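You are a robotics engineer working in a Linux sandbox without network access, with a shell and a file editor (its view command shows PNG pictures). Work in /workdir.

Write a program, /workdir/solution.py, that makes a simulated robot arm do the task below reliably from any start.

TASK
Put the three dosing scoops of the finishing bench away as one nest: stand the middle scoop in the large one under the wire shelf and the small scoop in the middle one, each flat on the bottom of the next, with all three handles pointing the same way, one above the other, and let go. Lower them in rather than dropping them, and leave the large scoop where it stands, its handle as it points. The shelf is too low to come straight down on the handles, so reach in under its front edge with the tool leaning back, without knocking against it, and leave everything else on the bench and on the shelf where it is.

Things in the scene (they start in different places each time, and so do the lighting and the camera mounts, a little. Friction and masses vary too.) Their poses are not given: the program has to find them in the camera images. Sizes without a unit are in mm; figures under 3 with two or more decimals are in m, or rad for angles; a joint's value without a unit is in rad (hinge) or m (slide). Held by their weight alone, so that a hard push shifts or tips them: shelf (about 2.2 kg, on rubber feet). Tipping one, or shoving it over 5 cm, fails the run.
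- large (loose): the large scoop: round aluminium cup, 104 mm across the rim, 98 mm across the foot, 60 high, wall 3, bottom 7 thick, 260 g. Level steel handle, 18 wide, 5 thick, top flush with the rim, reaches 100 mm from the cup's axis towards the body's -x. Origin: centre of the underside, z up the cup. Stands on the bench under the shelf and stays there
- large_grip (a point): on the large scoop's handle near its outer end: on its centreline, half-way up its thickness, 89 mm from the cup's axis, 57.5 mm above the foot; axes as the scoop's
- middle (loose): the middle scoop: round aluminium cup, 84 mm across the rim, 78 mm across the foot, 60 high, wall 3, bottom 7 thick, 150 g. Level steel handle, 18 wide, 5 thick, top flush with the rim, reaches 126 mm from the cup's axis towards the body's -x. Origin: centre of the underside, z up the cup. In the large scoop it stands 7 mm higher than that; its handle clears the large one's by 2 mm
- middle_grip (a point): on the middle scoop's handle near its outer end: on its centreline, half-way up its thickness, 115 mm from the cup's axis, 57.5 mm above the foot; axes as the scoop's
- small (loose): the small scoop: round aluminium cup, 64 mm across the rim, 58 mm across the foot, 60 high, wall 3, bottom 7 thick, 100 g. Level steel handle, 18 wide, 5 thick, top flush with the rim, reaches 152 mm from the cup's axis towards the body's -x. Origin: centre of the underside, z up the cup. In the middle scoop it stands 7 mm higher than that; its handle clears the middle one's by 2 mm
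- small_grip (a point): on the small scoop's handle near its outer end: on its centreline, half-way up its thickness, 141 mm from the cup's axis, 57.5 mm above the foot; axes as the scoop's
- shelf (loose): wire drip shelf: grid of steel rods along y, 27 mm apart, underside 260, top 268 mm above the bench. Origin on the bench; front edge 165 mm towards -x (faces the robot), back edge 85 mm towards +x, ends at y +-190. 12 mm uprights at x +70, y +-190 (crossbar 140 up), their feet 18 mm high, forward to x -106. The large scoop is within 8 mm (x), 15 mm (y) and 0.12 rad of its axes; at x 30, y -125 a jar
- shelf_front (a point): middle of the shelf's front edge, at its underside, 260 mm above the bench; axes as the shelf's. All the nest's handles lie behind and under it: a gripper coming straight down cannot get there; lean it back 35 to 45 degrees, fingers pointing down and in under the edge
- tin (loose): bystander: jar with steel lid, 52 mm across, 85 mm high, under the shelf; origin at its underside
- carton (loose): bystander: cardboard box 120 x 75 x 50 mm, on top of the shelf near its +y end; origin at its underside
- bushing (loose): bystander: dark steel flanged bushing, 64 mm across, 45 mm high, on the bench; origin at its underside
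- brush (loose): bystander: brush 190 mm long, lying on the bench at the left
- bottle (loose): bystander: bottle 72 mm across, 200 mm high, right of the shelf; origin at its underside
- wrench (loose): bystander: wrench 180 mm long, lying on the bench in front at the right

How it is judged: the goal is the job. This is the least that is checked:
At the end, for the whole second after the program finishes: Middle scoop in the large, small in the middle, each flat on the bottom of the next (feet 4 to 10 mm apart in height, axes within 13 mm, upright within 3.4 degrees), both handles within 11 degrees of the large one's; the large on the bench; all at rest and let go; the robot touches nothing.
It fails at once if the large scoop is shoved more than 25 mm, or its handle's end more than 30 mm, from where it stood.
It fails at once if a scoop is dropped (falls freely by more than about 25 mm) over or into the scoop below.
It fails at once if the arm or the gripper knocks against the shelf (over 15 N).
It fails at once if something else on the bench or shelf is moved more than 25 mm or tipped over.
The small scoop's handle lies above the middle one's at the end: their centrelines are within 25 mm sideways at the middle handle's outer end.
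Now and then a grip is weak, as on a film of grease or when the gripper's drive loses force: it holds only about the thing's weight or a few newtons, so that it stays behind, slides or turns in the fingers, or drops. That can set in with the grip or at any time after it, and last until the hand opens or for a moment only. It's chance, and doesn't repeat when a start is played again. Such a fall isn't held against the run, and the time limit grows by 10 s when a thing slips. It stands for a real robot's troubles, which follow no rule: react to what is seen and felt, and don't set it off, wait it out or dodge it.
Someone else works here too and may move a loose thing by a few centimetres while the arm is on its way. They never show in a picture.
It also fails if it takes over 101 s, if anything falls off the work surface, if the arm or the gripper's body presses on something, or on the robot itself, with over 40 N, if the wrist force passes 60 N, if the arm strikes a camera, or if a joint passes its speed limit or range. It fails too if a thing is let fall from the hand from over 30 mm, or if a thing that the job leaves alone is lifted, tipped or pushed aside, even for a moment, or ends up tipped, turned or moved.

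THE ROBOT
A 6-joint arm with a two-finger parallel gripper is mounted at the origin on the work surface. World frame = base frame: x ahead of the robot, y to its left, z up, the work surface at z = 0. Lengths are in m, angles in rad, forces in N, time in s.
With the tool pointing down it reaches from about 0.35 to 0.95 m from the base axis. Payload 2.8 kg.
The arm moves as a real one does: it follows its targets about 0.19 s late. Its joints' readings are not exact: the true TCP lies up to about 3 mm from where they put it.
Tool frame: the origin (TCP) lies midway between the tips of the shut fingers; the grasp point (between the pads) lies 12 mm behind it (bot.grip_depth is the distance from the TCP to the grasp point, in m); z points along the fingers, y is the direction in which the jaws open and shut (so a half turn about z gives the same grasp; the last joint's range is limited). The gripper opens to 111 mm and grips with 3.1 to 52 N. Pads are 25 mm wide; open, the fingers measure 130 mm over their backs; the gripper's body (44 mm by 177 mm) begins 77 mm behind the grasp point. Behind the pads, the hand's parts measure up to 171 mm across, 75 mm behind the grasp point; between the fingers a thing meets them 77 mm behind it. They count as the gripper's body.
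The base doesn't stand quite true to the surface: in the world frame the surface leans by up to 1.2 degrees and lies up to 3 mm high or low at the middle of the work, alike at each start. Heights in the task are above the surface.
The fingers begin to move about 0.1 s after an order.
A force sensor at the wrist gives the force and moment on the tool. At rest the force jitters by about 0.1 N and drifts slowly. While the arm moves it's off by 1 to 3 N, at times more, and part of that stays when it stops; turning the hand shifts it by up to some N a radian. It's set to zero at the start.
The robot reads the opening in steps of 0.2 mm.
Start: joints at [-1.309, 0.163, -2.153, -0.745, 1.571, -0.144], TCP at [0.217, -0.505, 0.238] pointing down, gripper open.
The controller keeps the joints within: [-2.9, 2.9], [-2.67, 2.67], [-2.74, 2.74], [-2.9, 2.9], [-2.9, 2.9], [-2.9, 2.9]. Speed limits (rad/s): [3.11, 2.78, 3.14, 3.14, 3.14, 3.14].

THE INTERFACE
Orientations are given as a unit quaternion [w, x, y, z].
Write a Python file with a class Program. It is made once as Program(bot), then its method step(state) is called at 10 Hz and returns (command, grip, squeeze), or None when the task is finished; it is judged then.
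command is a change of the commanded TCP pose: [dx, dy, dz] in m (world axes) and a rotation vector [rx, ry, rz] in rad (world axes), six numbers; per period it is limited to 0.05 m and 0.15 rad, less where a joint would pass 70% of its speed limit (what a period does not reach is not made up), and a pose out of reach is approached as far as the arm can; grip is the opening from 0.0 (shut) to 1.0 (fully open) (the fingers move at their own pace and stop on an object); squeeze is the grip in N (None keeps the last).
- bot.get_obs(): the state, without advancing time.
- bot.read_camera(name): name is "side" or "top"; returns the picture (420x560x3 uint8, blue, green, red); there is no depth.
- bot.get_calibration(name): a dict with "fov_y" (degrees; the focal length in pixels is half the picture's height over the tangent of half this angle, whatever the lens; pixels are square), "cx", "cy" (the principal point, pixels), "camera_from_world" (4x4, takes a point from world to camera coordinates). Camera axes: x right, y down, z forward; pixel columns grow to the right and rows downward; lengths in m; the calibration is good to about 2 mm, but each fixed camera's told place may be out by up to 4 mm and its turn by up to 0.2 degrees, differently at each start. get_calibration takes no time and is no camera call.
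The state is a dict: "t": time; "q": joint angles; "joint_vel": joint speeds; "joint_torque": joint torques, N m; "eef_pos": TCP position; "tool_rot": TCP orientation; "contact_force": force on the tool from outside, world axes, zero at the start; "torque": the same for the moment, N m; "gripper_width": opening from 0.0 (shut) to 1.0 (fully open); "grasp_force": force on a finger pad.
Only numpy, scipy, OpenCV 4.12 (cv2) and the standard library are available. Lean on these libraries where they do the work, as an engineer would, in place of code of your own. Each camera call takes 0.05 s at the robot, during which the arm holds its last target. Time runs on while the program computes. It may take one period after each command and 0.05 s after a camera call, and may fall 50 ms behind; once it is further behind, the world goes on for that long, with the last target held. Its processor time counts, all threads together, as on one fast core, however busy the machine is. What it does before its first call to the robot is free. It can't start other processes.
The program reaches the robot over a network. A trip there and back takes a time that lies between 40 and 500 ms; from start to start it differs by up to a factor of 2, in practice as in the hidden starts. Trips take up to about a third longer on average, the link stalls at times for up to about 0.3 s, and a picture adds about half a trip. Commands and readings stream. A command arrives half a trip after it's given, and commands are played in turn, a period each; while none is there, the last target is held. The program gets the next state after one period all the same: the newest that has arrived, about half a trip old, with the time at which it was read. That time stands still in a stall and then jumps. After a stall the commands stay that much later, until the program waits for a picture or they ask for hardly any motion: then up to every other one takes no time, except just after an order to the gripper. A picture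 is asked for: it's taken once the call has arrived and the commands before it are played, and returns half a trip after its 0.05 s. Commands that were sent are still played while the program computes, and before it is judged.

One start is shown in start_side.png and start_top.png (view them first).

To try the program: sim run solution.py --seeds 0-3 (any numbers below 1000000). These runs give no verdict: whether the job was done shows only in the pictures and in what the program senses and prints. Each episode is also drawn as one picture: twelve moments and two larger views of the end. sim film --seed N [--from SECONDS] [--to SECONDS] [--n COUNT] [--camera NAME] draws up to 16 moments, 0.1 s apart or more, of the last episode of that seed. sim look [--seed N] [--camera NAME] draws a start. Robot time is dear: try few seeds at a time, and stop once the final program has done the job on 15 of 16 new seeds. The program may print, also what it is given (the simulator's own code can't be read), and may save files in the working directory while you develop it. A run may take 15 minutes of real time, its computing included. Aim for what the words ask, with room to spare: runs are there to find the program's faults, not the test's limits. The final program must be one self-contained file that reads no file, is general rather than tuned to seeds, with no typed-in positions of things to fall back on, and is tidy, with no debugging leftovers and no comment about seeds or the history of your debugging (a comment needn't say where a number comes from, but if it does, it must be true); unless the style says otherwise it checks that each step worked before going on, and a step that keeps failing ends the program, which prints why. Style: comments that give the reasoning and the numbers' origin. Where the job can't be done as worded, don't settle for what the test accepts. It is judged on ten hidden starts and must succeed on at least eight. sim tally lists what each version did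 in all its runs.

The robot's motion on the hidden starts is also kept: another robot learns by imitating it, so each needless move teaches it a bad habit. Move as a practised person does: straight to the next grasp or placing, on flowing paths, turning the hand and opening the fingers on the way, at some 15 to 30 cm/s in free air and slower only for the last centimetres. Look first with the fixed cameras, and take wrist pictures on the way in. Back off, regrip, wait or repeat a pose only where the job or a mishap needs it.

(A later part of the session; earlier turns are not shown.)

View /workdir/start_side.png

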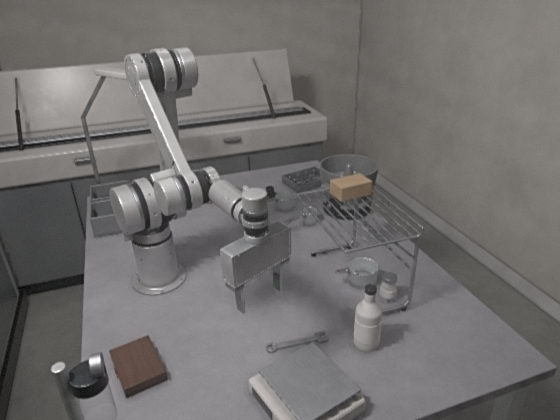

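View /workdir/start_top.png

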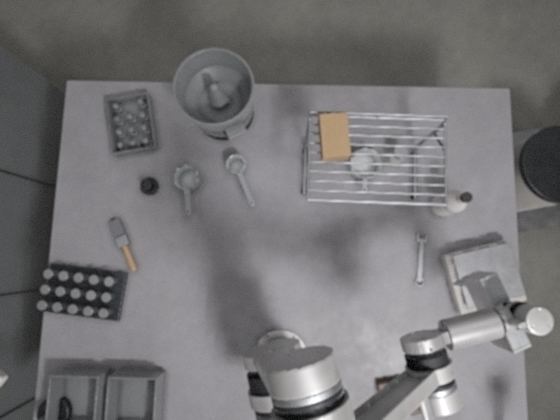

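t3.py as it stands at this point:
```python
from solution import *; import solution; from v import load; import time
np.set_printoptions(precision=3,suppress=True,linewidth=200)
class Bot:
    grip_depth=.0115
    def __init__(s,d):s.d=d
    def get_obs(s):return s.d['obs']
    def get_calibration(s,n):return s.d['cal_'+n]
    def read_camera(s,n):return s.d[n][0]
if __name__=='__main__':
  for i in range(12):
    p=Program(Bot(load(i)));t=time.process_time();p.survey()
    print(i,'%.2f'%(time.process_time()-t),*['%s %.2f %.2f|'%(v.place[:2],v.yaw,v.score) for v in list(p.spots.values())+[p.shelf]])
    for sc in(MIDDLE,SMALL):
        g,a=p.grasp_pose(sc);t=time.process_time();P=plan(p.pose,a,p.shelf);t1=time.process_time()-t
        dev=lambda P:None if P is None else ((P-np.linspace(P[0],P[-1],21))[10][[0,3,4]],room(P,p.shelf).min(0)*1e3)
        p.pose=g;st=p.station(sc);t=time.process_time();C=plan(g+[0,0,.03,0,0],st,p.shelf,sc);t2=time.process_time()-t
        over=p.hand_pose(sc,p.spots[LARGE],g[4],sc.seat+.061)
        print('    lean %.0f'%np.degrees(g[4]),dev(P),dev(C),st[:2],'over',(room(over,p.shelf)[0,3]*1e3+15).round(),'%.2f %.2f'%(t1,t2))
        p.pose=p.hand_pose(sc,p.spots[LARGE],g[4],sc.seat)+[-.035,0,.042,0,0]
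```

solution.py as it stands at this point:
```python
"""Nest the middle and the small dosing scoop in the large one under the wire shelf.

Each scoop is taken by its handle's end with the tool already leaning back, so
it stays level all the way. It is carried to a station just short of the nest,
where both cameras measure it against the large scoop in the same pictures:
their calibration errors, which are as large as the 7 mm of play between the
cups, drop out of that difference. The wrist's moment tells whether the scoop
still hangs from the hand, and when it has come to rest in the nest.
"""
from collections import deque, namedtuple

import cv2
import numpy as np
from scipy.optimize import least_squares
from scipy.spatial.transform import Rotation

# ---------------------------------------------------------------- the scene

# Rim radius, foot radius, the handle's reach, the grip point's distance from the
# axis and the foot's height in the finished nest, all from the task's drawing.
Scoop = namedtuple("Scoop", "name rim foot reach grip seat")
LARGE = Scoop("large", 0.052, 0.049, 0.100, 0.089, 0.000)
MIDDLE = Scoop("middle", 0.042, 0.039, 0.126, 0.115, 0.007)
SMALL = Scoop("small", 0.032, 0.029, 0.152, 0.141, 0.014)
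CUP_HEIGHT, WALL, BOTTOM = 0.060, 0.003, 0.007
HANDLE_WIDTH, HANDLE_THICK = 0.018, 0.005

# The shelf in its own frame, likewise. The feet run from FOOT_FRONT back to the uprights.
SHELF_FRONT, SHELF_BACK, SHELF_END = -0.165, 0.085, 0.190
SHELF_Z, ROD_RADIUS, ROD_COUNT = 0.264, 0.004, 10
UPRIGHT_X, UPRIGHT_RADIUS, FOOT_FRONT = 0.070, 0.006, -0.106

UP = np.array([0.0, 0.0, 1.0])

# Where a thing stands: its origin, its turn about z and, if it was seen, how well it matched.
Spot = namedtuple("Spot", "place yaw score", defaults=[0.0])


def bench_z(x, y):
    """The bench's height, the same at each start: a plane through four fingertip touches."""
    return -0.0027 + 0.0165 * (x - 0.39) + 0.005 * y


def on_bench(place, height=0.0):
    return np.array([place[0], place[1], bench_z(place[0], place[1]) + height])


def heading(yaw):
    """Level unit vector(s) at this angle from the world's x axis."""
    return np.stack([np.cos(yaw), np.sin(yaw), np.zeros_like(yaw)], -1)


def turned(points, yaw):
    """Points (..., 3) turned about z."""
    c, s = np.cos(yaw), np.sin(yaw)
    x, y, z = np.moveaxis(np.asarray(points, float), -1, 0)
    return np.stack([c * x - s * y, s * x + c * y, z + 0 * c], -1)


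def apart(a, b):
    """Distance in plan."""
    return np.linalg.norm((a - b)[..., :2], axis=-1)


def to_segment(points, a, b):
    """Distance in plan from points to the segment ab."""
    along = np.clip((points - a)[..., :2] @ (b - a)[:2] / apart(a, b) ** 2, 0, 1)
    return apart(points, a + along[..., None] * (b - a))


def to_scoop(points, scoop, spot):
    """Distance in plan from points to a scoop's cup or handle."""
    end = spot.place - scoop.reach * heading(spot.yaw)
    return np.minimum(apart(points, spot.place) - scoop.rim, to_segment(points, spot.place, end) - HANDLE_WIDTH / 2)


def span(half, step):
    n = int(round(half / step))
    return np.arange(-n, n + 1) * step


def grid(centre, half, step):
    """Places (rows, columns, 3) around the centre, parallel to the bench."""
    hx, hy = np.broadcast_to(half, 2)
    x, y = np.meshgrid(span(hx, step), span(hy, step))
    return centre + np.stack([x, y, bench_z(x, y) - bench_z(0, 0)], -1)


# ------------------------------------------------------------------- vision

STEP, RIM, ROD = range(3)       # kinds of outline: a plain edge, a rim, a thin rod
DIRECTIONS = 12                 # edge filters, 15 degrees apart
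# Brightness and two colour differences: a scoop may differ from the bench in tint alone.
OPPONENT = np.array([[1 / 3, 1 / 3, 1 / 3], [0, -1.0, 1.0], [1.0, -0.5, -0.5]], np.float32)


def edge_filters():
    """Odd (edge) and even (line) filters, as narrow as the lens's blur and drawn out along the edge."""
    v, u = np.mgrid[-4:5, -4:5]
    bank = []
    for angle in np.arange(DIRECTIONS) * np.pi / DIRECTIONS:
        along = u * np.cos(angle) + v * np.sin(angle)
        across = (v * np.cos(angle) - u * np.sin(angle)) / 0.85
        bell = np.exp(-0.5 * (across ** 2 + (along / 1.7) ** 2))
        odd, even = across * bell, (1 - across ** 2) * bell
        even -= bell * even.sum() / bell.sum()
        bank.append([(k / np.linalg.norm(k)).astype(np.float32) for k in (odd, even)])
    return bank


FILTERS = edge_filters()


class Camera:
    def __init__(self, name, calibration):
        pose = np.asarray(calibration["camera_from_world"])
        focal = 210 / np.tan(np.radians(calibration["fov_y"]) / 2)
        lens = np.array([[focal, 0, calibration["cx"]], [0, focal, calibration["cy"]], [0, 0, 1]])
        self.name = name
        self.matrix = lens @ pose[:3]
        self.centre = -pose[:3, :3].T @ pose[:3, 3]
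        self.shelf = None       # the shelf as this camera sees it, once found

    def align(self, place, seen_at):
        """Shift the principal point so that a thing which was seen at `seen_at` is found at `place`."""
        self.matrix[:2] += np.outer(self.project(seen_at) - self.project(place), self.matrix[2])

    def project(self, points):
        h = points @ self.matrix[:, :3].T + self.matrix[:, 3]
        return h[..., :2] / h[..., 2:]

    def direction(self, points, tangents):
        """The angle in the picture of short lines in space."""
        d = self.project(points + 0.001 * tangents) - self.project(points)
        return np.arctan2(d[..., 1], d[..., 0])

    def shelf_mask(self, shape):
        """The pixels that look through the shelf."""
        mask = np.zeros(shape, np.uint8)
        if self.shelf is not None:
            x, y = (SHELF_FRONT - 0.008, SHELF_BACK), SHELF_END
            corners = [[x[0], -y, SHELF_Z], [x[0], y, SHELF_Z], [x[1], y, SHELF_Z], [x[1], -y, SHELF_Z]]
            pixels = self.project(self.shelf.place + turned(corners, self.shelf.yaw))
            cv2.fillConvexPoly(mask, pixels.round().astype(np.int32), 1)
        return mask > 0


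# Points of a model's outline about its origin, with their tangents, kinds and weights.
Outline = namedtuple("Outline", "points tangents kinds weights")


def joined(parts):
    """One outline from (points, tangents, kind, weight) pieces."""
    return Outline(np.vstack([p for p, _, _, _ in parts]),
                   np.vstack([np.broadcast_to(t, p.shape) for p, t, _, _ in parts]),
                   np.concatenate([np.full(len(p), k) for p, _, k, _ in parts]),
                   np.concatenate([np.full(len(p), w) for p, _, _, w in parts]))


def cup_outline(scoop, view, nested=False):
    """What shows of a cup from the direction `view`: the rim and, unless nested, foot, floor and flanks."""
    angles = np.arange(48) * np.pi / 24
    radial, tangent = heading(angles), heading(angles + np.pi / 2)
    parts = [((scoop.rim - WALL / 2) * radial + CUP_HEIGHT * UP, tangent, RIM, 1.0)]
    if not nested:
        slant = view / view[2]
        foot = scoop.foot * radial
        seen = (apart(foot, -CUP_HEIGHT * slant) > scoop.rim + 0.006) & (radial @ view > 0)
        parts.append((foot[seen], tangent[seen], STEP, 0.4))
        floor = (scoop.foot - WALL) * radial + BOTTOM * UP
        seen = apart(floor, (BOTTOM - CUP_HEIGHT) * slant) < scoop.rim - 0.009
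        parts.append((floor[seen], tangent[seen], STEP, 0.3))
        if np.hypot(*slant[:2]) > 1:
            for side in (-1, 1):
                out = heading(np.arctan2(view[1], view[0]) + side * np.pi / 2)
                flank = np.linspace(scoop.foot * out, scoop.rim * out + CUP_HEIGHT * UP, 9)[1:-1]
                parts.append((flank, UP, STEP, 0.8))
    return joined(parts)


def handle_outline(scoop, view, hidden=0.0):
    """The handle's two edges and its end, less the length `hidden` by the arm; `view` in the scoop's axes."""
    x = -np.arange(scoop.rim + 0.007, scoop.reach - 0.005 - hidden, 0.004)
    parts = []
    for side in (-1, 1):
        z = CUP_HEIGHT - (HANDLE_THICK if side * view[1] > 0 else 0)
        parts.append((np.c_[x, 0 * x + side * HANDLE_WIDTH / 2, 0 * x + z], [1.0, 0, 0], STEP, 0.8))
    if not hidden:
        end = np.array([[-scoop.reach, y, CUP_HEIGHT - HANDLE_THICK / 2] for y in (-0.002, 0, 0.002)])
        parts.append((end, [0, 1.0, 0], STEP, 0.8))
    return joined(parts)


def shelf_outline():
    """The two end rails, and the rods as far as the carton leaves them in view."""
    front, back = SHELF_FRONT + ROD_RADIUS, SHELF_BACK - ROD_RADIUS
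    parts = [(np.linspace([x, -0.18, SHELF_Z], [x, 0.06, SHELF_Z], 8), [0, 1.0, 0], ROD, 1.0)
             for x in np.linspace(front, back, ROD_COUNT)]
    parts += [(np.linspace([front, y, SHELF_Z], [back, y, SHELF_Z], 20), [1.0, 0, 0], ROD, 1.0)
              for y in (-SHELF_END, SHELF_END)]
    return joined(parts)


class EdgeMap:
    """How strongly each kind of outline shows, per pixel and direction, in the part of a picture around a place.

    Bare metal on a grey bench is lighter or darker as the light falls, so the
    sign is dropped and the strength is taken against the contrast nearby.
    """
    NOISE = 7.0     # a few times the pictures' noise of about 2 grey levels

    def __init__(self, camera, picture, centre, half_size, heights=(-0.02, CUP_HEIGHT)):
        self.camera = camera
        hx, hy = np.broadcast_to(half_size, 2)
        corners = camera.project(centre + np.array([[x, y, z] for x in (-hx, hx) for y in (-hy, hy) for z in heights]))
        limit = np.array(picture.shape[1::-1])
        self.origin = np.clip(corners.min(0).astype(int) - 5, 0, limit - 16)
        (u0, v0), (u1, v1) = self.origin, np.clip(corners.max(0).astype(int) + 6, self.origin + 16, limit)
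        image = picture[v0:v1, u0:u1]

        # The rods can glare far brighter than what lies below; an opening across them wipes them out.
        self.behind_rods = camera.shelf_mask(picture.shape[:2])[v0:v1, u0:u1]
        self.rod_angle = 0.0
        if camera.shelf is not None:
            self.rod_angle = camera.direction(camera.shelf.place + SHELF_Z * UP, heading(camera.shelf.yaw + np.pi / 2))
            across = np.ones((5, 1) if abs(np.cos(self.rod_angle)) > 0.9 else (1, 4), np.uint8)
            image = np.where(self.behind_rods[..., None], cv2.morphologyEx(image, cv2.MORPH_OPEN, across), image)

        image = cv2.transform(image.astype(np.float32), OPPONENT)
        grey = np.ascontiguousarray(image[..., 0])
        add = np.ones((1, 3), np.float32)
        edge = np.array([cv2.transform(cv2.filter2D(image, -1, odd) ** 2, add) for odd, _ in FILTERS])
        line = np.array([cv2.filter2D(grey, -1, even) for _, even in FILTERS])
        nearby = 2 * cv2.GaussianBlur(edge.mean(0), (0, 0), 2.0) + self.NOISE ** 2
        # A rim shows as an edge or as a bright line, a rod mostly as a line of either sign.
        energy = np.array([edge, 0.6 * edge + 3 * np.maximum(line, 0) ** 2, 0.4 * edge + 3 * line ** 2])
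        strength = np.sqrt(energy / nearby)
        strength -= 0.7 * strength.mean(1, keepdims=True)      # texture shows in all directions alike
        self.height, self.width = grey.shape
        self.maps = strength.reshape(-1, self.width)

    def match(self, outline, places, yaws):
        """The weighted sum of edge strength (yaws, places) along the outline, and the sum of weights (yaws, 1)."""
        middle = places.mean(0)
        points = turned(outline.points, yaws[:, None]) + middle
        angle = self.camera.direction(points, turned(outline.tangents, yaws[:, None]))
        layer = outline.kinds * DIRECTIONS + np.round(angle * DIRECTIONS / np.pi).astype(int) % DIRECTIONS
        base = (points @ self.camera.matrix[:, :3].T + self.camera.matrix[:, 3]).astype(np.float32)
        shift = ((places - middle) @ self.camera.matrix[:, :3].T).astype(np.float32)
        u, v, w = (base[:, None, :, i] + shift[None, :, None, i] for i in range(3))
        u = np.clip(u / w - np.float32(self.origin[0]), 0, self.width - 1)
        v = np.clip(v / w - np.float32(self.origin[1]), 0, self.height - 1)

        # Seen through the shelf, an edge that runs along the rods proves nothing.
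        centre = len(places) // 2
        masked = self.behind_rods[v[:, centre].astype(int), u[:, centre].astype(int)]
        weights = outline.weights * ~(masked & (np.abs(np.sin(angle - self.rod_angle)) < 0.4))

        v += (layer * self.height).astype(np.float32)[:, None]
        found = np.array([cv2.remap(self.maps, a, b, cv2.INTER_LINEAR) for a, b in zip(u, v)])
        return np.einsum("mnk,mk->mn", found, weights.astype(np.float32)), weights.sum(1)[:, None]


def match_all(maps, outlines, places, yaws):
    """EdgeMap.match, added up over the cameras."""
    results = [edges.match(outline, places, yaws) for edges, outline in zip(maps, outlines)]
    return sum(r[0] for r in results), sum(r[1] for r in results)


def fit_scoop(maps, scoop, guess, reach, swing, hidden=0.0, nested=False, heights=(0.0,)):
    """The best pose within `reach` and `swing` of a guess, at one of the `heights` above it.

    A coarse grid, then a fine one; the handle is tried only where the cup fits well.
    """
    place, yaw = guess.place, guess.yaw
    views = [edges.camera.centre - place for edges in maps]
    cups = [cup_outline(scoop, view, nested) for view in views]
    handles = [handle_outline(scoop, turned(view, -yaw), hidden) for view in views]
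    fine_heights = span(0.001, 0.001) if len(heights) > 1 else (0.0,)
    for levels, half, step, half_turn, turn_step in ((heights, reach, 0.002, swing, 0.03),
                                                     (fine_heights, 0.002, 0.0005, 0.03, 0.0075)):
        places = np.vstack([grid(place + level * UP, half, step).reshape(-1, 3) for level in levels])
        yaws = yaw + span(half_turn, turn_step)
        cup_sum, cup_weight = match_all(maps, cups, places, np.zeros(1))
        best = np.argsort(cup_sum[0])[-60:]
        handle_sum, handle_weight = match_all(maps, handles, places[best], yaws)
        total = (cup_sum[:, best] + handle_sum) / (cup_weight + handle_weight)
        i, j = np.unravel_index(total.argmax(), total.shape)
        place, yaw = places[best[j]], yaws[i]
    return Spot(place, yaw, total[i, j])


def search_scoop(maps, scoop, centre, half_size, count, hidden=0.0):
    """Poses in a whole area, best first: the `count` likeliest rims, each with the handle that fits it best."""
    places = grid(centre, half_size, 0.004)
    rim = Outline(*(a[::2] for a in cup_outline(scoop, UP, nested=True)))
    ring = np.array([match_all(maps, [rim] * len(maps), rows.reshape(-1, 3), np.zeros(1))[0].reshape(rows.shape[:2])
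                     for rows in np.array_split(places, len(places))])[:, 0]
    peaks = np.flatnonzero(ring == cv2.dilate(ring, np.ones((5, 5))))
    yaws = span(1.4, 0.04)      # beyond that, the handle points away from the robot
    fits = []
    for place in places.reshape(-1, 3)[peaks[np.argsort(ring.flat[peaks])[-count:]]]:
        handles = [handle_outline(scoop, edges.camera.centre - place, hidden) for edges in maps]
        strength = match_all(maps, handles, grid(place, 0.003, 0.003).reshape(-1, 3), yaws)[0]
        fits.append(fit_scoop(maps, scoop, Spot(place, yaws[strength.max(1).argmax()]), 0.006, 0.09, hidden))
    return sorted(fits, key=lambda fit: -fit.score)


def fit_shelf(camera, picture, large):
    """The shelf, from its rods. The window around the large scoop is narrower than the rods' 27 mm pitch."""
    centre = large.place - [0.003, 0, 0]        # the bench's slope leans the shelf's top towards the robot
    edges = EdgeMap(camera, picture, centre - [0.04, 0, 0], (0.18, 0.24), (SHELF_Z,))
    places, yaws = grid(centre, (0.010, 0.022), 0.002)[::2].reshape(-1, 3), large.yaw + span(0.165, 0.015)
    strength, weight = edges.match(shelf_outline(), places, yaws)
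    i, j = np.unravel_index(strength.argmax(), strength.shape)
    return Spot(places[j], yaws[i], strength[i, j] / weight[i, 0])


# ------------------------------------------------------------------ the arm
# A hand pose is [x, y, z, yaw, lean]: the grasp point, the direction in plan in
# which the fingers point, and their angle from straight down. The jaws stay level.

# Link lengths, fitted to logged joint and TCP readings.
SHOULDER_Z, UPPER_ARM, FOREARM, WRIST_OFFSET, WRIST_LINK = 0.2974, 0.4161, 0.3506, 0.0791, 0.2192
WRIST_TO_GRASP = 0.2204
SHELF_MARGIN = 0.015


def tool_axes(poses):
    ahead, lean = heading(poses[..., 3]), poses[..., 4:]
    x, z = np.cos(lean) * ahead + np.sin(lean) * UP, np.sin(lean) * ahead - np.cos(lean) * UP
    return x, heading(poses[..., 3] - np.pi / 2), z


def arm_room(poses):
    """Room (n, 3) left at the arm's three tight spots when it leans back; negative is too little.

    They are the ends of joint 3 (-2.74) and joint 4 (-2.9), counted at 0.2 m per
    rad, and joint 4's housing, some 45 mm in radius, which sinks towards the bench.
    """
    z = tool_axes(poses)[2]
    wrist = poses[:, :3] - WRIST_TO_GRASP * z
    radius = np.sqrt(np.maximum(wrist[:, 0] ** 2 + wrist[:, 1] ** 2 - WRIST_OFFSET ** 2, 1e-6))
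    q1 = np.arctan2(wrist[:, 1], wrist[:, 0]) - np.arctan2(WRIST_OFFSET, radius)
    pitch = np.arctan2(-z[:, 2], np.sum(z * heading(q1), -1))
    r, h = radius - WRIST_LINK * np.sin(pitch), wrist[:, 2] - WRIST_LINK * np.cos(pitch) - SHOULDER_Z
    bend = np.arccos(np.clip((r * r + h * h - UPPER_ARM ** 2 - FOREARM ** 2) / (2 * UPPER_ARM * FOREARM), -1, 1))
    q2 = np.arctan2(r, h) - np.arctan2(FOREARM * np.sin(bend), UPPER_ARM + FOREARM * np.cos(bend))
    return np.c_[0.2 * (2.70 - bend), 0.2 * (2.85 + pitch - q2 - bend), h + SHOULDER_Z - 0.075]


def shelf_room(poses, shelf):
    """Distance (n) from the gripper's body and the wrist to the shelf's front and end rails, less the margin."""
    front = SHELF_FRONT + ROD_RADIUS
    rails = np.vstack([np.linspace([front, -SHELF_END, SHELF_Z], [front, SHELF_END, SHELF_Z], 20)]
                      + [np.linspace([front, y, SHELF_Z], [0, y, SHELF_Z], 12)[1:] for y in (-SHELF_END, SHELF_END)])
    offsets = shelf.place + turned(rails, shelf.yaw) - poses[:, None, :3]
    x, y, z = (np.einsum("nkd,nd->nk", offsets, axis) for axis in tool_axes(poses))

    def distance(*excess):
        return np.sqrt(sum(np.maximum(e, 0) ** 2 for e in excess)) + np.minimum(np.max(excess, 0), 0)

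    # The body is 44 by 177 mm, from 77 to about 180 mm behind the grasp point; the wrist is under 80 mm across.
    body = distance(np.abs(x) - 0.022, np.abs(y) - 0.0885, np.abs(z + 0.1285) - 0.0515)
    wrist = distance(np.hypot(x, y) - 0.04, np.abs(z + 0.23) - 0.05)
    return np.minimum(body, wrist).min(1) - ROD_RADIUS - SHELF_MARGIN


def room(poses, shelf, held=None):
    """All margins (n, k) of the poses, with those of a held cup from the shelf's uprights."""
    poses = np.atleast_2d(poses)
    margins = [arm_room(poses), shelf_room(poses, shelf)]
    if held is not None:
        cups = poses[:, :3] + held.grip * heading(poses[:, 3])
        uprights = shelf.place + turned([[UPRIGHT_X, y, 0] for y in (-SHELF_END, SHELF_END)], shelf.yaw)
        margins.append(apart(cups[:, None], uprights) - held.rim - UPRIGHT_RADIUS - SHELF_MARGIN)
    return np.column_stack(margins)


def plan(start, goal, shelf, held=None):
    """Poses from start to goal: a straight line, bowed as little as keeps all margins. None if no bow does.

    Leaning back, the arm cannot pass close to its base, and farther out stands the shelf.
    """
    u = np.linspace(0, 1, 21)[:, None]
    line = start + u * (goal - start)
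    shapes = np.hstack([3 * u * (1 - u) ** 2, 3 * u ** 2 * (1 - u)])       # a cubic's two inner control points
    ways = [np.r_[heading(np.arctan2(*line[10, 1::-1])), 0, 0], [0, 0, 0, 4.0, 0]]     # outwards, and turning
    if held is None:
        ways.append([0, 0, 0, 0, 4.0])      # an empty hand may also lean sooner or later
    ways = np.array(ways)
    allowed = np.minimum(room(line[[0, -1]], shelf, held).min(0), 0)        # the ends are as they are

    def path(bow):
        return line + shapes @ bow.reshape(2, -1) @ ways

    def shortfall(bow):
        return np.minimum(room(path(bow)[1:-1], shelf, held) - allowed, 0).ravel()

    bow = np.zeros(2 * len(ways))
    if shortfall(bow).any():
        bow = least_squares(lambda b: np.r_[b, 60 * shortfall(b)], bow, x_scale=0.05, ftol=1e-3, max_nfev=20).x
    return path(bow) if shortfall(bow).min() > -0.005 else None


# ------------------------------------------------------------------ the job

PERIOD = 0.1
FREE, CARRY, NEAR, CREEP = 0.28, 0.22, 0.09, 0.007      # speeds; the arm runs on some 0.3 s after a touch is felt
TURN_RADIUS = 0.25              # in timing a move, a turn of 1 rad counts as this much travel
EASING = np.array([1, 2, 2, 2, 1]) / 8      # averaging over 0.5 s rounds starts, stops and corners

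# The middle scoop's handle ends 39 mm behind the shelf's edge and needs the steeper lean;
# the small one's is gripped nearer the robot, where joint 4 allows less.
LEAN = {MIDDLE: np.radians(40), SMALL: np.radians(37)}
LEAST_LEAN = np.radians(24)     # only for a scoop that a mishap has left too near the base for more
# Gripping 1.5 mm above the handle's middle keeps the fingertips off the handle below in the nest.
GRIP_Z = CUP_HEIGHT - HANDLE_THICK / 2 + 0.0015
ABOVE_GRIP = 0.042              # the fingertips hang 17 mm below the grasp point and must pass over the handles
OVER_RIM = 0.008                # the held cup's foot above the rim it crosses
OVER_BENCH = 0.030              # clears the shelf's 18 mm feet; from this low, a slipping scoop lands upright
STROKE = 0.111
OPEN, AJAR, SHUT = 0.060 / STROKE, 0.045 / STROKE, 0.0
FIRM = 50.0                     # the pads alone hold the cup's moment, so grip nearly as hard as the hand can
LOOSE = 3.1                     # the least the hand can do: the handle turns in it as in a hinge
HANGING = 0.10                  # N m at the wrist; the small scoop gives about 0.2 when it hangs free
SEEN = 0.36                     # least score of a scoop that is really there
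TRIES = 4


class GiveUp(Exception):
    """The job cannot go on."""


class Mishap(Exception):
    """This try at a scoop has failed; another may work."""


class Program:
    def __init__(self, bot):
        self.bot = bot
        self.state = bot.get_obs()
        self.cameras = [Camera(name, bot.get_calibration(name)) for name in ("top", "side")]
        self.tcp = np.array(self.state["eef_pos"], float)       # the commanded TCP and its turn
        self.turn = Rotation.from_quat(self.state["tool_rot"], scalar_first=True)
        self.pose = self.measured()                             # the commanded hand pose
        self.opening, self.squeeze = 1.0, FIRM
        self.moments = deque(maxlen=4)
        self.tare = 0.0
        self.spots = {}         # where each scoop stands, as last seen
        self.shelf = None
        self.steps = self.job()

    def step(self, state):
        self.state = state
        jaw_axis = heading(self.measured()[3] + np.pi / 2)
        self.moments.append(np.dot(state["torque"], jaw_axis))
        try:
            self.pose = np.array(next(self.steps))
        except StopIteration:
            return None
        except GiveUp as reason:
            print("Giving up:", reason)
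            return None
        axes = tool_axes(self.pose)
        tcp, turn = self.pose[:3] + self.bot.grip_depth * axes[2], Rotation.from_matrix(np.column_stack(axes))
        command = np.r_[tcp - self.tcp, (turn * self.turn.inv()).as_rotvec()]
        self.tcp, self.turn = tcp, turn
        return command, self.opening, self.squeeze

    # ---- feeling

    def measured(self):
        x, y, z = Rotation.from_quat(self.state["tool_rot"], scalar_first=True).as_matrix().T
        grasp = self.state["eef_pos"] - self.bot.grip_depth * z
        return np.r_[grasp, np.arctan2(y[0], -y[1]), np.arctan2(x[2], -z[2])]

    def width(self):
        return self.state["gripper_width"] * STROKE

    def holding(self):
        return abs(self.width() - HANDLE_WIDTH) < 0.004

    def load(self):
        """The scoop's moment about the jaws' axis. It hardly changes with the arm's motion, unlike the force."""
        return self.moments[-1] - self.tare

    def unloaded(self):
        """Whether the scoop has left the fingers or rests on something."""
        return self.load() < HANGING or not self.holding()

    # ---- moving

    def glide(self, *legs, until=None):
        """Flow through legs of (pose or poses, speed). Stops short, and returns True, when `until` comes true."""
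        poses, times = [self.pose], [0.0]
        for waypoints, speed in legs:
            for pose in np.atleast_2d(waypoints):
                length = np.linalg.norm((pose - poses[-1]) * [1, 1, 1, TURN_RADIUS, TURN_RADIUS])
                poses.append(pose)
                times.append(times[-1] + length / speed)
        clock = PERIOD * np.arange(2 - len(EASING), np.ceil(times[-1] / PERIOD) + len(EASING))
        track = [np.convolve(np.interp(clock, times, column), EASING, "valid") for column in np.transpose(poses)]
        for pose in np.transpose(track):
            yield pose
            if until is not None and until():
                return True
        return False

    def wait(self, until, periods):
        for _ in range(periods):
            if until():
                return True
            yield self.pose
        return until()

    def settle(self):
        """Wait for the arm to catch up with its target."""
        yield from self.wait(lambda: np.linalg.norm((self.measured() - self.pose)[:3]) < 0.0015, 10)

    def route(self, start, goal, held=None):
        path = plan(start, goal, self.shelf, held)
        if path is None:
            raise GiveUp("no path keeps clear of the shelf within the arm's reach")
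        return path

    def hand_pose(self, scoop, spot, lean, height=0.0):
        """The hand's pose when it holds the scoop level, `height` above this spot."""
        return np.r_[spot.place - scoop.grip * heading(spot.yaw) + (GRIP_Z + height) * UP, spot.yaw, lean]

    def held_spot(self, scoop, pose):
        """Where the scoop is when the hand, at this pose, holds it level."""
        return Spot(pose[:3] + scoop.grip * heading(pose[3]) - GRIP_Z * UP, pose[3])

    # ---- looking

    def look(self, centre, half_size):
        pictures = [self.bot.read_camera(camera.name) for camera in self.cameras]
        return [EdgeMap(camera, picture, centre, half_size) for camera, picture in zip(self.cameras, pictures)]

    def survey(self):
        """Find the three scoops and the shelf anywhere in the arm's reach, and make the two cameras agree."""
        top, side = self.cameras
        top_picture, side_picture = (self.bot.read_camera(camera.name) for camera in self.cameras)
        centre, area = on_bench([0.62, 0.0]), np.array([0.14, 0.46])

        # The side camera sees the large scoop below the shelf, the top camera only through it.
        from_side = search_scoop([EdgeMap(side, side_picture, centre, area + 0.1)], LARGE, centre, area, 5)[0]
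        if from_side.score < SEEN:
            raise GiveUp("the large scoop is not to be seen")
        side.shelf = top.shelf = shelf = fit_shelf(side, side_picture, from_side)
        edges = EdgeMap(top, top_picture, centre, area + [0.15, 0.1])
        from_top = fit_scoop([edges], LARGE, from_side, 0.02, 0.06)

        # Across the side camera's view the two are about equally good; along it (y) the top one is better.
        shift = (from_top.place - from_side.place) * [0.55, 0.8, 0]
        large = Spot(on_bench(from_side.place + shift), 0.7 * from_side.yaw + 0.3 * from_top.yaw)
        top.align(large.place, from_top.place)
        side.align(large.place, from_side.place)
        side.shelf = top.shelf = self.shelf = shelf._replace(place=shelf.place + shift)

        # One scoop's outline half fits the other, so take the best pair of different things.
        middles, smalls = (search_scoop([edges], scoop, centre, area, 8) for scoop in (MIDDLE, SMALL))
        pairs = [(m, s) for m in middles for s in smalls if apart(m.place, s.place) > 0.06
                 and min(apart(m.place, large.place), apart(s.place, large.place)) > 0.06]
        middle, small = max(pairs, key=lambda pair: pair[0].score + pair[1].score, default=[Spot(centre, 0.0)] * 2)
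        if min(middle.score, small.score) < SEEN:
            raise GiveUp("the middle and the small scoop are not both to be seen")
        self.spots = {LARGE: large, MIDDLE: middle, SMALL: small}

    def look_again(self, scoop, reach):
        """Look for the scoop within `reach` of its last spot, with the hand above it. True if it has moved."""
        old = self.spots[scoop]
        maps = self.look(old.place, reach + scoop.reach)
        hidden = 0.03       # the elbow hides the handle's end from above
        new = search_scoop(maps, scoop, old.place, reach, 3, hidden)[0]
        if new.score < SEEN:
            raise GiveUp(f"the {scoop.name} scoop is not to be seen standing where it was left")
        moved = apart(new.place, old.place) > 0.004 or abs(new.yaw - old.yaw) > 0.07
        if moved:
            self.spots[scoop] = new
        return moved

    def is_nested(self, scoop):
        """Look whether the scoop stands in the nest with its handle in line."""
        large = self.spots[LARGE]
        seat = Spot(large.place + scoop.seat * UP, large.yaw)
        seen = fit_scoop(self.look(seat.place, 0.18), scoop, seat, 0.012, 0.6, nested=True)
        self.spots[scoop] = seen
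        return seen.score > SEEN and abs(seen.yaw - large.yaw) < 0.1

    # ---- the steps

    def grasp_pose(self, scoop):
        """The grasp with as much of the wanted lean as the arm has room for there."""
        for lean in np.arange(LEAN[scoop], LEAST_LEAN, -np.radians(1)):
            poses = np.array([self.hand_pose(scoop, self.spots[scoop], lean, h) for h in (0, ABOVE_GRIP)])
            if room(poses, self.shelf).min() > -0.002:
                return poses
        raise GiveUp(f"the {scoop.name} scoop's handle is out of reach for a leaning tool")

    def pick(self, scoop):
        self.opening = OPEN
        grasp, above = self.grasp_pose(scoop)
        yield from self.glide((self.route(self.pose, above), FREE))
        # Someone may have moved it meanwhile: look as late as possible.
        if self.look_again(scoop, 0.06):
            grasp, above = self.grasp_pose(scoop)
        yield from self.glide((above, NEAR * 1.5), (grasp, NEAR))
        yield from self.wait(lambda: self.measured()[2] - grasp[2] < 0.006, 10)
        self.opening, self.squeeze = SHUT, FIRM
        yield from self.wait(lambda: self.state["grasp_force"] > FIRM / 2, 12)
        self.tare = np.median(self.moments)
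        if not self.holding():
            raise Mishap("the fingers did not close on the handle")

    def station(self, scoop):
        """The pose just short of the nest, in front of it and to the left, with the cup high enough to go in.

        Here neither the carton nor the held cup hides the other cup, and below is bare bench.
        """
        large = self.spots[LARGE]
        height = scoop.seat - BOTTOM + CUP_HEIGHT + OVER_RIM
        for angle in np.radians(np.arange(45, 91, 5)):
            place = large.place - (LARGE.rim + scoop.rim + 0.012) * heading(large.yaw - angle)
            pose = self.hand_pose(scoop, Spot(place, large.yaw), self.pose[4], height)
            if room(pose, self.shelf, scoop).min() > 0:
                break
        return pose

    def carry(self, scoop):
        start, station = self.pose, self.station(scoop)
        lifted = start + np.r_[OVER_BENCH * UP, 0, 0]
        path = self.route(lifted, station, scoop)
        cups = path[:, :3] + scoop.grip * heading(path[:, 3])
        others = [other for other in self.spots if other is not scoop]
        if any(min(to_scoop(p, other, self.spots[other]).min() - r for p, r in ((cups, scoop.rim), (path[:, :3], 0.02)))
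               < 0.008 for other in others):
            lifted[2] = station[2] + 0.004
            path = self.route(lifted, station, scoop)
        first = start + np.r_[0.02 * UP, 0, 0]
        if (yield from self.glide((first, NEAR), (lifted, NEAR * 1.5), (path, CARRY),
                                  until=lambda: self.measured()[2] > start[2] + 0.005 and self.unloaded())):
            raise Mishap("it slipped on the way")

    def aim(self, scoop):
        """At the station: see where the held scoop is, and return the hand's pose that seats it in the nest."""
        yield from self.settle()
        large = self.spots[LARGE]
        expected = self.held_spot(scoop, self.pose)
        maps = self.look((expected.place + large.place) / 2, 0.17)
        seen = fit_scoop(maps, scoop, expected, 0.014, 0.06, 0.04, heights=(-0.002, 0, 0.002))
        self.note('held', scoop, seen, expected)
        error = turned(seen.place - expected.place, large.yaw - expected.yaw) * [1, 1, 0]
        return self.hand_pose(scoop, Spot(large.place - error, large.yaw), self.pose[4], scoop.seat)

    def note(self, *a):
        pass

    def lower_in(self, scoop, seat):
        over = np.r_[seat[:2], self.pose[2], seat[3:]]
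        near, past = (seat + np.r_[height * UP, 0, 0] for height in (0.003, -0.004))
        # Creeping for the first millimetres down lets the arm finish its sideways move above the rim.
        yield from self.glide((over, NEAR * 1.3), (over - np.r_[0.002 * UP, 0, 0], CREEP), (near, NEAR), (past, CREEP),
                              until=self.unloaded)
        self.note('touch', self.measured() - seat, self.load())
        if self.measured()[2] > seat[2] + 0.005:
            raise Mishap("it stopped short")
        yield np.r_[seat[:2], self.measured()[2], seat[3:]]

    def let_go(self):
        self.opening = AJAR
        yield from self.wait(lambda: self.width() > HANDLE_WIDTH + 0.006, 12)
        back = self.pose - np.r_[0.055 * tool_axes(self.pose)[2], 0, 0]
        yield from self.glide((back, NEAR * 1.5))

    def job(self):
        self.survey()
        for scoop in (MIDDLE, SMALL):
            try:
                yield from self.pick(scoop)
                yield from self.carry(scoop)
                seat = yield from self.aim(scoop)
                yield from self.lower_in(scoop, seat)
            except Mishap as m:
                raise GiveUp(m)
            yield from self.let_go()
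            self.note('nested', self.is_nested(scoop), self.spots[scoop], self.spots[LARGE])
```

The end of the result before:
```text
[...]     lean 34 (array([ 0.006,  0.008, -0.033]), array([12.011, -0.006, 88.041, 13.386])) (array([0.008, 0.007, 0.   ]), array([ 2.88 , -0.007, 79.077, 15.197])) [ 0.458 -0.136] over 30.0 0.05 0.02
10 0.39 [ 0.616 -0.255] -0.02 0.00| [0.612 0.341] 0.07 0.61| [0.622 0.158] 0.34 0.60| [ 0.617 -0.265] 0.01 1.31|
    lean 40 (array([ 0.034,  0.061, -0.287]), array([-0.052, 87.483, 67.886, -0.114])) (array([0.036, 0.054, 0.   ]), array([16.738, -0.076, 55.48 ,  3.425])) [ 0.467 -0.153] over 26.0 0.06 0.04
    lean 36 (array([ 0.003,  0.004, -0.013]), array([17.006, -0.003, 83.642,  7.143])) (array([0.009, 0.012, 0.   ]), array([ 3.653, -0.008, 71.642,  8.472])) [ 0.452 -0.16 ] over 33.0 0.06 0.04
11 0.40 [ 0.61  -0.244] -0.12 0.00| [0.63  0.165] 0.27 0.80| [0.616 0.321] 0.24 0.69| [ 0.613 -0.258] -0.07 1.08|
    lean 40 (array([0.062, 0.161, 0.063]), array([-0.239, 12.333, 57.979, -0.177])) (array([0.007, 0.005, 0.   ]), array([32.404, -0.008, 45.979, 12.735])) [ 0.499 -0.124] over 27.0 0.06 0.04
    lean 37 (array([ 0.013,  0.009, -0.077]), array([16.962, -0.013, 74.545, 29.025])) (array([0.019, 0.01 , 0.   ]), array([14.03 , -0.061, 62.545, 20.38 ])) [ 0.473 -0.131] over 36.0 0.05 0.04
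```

```bash
cd /workdir; cat > ed.py <<'E'
def edit(pairs,f='solution.py'):
    s=open(f).read()
    for a,b in pairs:
        if isinstance(a,tuple):
            assert s.count(a[0])==1,(s.count(a[0]),a[0]); i=s.index(a[0]); j=s.index(a[1],i) if a[1] else len(s); s=s[:i]+b+s[j:]
        else:
            assert s.count(a)==1,(s.count(a),a); s=s.replace(a,b)
    open(f,'w').write(s)
E
python3 - <<'E'
from ed import edit
edit([
(("    places, yaws = grid(centre, (0.010","# ------------------------------------------------------------------ the arm"),
'''    outline, place, yaw = shelf_outline(), centre, large.yaw
    for half, step, half_turn, turn_step in (((0.009, 0.021), 0.003, 0.45, 0.015), (0.002, 0.001, 0.015, 0.005)):
        places, yaws = grid(place, half, step).reshape(-1, 3), yaw + span(half_turn, turn_step)
        strength, weight = edges.match(outline, places, yaws)
        i, j = np.unravel_index(strength.argmax(), strength.shape)
        place, yaw = places[j], yaws[i]
    return Spot(place, yaw, strength[i, j] / weight[i, 0])


'''),
(("        from_side = search_scoop(","        # One scoop's outline half"),
'''        side_edges = EdgeMap(side, side_picture, centre, area + 0.1)
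        from_side = search_scoop([side_edges], LARGE, centre, area, 5)[0]
        if from_side.score < SEEN:
            raise GiveUp("the large scoop is not to be seen")
        side.shelf = top.shelf = shelf = fit_shelf(side, side_picture, from_side)
        if shelf.score < SEEN:
            raise GiveUp("the shelf is not to be seen over the large scoop")
        edges = EdgeMap(top, top_picture, centre, area + [0.15, 0.1])
        from_side = fit_scoop([side_edges], LARGE, from_side._replace(yaw=shelf.yaw), 0.004, 0.12)
        from_top = fit_scoop([edges], LARGE, from_side._replace(yaw=shelf.yaw), 0.02, 0.12)

        # Across the side camera's view the two are about equally good; along it (y) the top one is better.
        shift = (from_top.place - from_side.place) * [0.55, 0.8, 0]
        place = on_bench(from_side.place + shift)
        top.align(place, from_top.place)
        side.align(place, from_side.place)
        side.shelf = top.shelf = self.shelf = shelf._replace(place=shelf.place + shift)
        # Its handle is short and faint: take its direction from both pictures, within 0.12 rad of the shelf's.
        large = fit_scoop([edges, side_edges], LARGE, Spot(place, shelf.yaw), 0.0, 0.12)._replace(place=place)

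'''),
("SHELF_MARGIN = 0.015","SHELF_MARGIN = 0.020"),
("2.85 + pitch","2.86 + pitch"),
("        ways.append([0, 0, 0, 0, 4.0])      # an empty hand may also lean sooner or later\n","        ways += [[0, 0, 1.0, 0, 0], [0, 0, 0, 0, 4.0]]      # an empty hand may also sink and lean sooner or later\n"),
(("    def shortfall(bow):","# ------------------------------------------------------------------ the job"),
'''    def shortfall(bow):
        poses = path(bow)[1:-1]
        margins = np.c_[room(poses, shelf, held) - allowed, poses[:, 2] - min(start[2], goal[2]),
                        max(start[4], goal[4]) - poses[:, 4]]
        return np.minimum(margins, 0).ravel()

    bow = np.zeros(2 * len(ways))
    if shortfall(bow).any():
        bow = least_squares(lambda b: np.r_[b, 60 * shortfall(b)], bow, x_scale=0.05, ftol=1e-3, max_nfev=25).x
    return path(bow) if shortfall(bow).min() > -0.005 else None


'''),
(("        for angle in np.radians(np.arange(45","    def carry("),
'''        angles, turns = (a.ravel() for a in np.meshgrid(np.radians(np.arange(45, 91, 5)), [0, 0.1, 0.2], indexing="ij"))
        places = large.place - (LARGE.rim + scoop.rim + 0.012) * heading(large.yaw - angles)
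        poses = np.array([self.hand_pose(scoop, Spot(place, large.yaw + turn), self.pose[4], height)
                          for place, turn in zip(places, turns)])
        return poses[np.minimum(room(poses, self.shelf, scoop).min(1), 0).argmax()]

'''),
("turned(seen.place - expected.place, large.yaw - expected.yaw) * [1, 1, 0]","(seen.place - expected.place) * [1, 1, 0]"),
("        over = np.r_[seat[:2], self.pose[2], seat[3:]]\n","        over = self.duck(scoop, np.r_[seat[:2], self.pose[2], seat[3:]])\n"),
("    def lower_in(",'''    def duck(self, scoop, pose):
        """The pose, tipped back about the rear of the cup's foot as far as the shelf's edge demands."""
        pivot = (scoop.grip - scoop.foot) * heading(pose[3]) - GRIP_Z * UP
        tilts = np.radians(np.arange(13))
        arms = Rotation.from_rotvec(tilts[:, None] * heading(pose[3] - np.pi / 2)).apply(pivot)
        poses = pose + np.c_[pivot - arms, 0 * tilts, tilts]
        clear = shelf_room(poses, self.shelf) > 0
        if not clear.any():
            raise GiveUp("the large scoop stands too far under the shelf")
        return poses[clear.argmax()]

    def lower_in('''),
("np.dot(state[\"torque\"], jaw_axis))","np.dot(state[\"torque\"], jaw_axis) - HAND_MOMENT * np.sin(self.measured()[4]))"),
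("HANGING = 0.10 ","HAND_MOMENT = 0.68              # N m, the hand's own weight at the wrist per sine of the lean, as measured\nHANGING = 0.10 "),
])
E
python3 t3.py; cat > go.sh <<'E'
cat solution.py dbg.py $2 > dev.py; sim run dev.py --seeds $1
E
```

```text
0 0.40 [ 0.641 -0.257] -0.01 0.70| [0.644 0.167] 0.21 0.69| [0.582 0.32 ] 0.29 0.78| [ 0.633 -0.273] -0.08 1.40|
    lean 40 (array([ 0.038, -0.005, -0.106]), array([-0.07 , 26.765, 56.864,  2.027])) (array([0.017, 0.024, 0.   ]), array([12.22 , -0.019, 44.864, 23.505])) [ 0.452 -0.18 ] over 12.0 0.05 0.05
    lean 37 (array([ 0.012,  0.005, -0.066]), array([14.76 , -0.011, 73.215, 32.197])) (array([0.044, 0.042, 0.   ]), array([ 1.155, -0.032, 61.215, 25.645])) [ 0.436 -0.215] over 20.0 0.08 0.04
1 0.35 [ 0.63 -0.26] -0.21 0.78| [0.597 0.332] 0.12 0.85| [0.652 0.172] 0.33 0.75| [ 0.624 -0.271] -0.07 1.33|
    lean 40 (array([0.098, 0.051, 0.078]), array([-0.289, 29.911, 64.   , -0.071])) (array([0.045, 0.046, 0.   ]), array([13.596, -0.058, 52.   , 15.399])) [ 0.457 -0.17 ] over 7.0 0.07 0.06
    lean 37 (array([0., 0., 0.]), array([31.2  ,  3.433, 73.362, 10.621])) (array([0.004, 0.006, 0.   ]), array([ 2.057, -0.004, 64.839, 13.795])) [ 0.444 -0.174] over 15.0 0.00 0.03
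2 0.40 [ 0.622 -0.253] 0.05 0.64| [0.607 0.344] 0.30 0.66| [0.62  0.162] 0.15 0.69| [ 0.614 -0.248] 0.01 1.20|
    lean 40 (array([0.09 , 0.099, 0.137]), array([-0.265,  0.956, 57.728, -0.098])) (array([ 0.05 , -0.188,  0.   ]), array([ 1.872, -0.285, 45.728, -0.432])) [ 0.432 -0.21 ] over 13.0 0.06 0.03
    lean 35 (array([ 0.005,  0.003, -0.027]), array([16.926, -0.005, 82.781,  9.067])) (array([0.019, 0.006, 0.   ]), array([-0.045, -0.013, 70.781,  5.087])) [ 0.434 -0.207] over 18.0 0.07 0.03
3 0.32 [ 0.643 -0.263] -0.12 0.64| [0.606 0.34 ] 0.22 0.69| [0.642 0.174] 0.11 0.67| [ 0.639 -0.259] -0.07 1.08|
    lean 40 (array([ 0.091,  0.015, -0.026]), array([-0.354, 60.366, 59.665,  0.061])) (array([0.037, 0.037, 0.   ]), array([17.167, -0.027, 47.665, 25.397])) [ 0.462 -0.178] over 15.0 0.09 0.04
    lean 37 (array([ 0.002,  0.001, -0.012]), array([30.871, -0.002, 72.561, 38.068])) (array([0.023, 0.02 , 0.   ]), array([ 3.608, -0.025, 60.561, 37.184])) [ 0.443 -0.171] over 24.0 0.08 0.03
4 0.40 [ 0.631 -0.269] 0.05 0.77| [0.6   0.317] 0.07 0.74| [0.626 0.17 ] 0.22 0.84| [ 0.635 -0.272] 0.03 1.55|
    lean 40 (array([0.097, 0.058, 0.146]), array([-0.152, 11.727, 65.904, -0.064])) (array([0.055, 0.017, 0.   ]), array([ 6.888, -0.035, 52.672, 11.575])) [ 0.438 -0.203] over 24.0 0.10 0.07
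    lean 36 (array([ 0.003,  0.003, -0.016]), array([20.704, -0.003, 78.163, 18.232])) (array([0.018, 0.009, 0.   ]), array([-0.019, -0.014, 66.163, 17.236])) [ 0.423 -0.239] over 31.0 0.08 0.04
5 0.41 [ 0.633 -0.25 ] -0.11 0.66| [0.62  0.165] 0.07 0.68| [0.604 0.323] 0.08 0.71| [ 0.637 -0.253] -0.04 1.29|
    lean 40 (array([ 0.051,  0.038, -0.124]), array([-0.118, 12.875, 56.331, -0.041])) (array([0.032, 0.027, 0.   ]), array([ 9.339, -0.03 , 44.331, 24.363])) [ 0.452 -0.178] over 21.0 0.08 0.02
    lean 37 (array([ 0.011,  0.001, -0.063]), array([20.36 , -0.011, 80.705, 40.581])) (array([0.04 , 0.029, 0.   ]), array([ 1.716, -0.047, 70.514, 30.117])) [ 0.446 -0.164] over 30.0 0.10 0.07
6 0.42 [ 0.63  -0.234] 0.03 0.82| [0.647 0.172] 0.41 0.68| [0.586 0.318] 0.10 0.80| [ 0.63  -0.246] -0.07 1.34|
    lean 40 (array([ 0.041, -0.047, -0.02 ]), array([-0.111, 30.929, 64.416, -0.085])) (array([ 0.003, -0.006,  0.   ]), array([ 0.361,  0.002, 52.416, -0.009])) [ 0.438 -0.177] over 15.0 0.08 0.07
    lean 37 (array([ 0.014,  0.004, -0.081]), array([13.716, -0.009, 81.84 , 32.102])) (array([0.043, 0.025, 0.   ]), array([ 2.319, -0.043, 68.937, 18.137])) [ 0.449 -0.181] over 24.0 0.09 0.02
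7 0.31 [ 0.642 -0.263] -0.04 0.56| [0.6   0.153] 0.22 0.69| [0.602 0.317] 0.26 0.70| [ 0.632 -0.268] -0.04 1.01|
    lean 36 (array([ 0.052,  0.009, -0.107]), array([-0.129,  9.547, 78.046, -0.012])) (array([0.014, 0.011, 0.   ]), array([10.287, -0.011, 66.046, 28.534])) [ 0.455 -0.182] over 4.0 0.03 0.04
    lean 37 (array([ 0.007,  0.003, -0.025]), array([18.628, -0.005, 73.977, 27.555])) (array([0.044, 0.037, 0.   ]), array([ 0.458, -0.043, 61.977, 22.037])) [ 0.436 -0.188] over 23.0 0.06 0.04
8 0.29 [ 0.631 -0.247] 0.01 0.64| [0.614 0.316] 0.30 0.84| [0.611 0.163] 0.16 0.85| [ 0.621 -0.241] 0.05 1.15|
    lean 40 (array([0.085, 0.107, 0.121]), array([-0.17 ,  9.438, 56.872, -0.083])) (array([ 0.042, -0.129,  0.   ]), array([ 3.888, -0.905, 44.872, -1.283])) [ 0.441 -0.186] over 12.0 0.07 0.03
    lean 34 (array([ 0.005,  0.003, -0.027]), array([15.555, -0.005, 88.   , 10.5  ])) (array([0.02 , 0.003, 0.   ]), array([-0.053, -0.014, 76.   ,  7.196])) [ 0.437 -0.199] over 14.0 0.05 0.04
9 0.33 [ 0.611 -0.238] -0.09 0.67| [0.604 0.335] 0.27 0.72| [0.609 0.175] 0.31 0.74| [ 0.613 -0.248] -0.03 1.40|
    lean 40 (array([0.091, 0.062, 0.134]), array([-0.312,  2.075, 57.936, -0.089])) (array([ 0.044, -0.027,  0.   ]), array([ 1.769, -0.136, 45.936, -0.087])) [ 0.444 -0.159] over 20.0 0.04 0.02
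    lean 34 (array([0.024, 0.029, 0.026]), array([23.442, -0.006, 78.554,  3.073])) (array([0.009, 0.008, 0.   ]), array([ 0.699, -0.006, 79.077, 13.445])) [ 0.454 -0.132] over 23.0 0.07 0.03
10 0.27 [ 0.616 -0.255] -0.02 0.72| [0.612 0.341] 0.07 0.61| [0.622 0.158] 0.34 0.60| [ 0.617 -0.264] 0.00 1.31|
    lean 40 (array([ 0.046,  0.044, -0.207]), array([-0.099, 89.483, 67.886,  0.001])) (array([0.05 , 0.036, 0.   ]), array([ 1.36 , -0.082, 54.917, -0.085])) [ 0.435 -0.182] over 21.0 0.05 0.03
    lean 36 (array([ 0.002,  0.002, -0.009]), array([16.772, -0.004, 83.642,  3.185])) (array([0.006, 0.008, 0.   ]), array([ 0.015, -0.006, 71.642,  5.236])) [ 0.445 -0.176] over 29.0 0.02 0.04
11 0.24 [ 0.61  -0.244] -0.12 0.56| [0.63  0.165] 0.27 0.80| [0.616 0.321] 0.24 0.69| [ 0.613 -0.259] -0.07 1.09|
    lean 40 (array([ 0.047,  0.054, -0.059]), array([-0.107, 15.999, 57.979, -0.036])) (array([0.02 , 0.037, 0.   ]), array([ 3.705, -0.021, 45.979,  5.118])) [ 0.446 -0.159] over 22.0 0.04 0.02
    lean 37 (array([ 0.012,  0.008, -0.07 ]), array([15.448, -0.011, 74.545, 23.331])) (array([0.032, 0.035, 0.   ]), array([ 0.461, -0.041, 62.545, 12.656])) [ 0.447 -0.147] over 31.0 0.05 0.02
```

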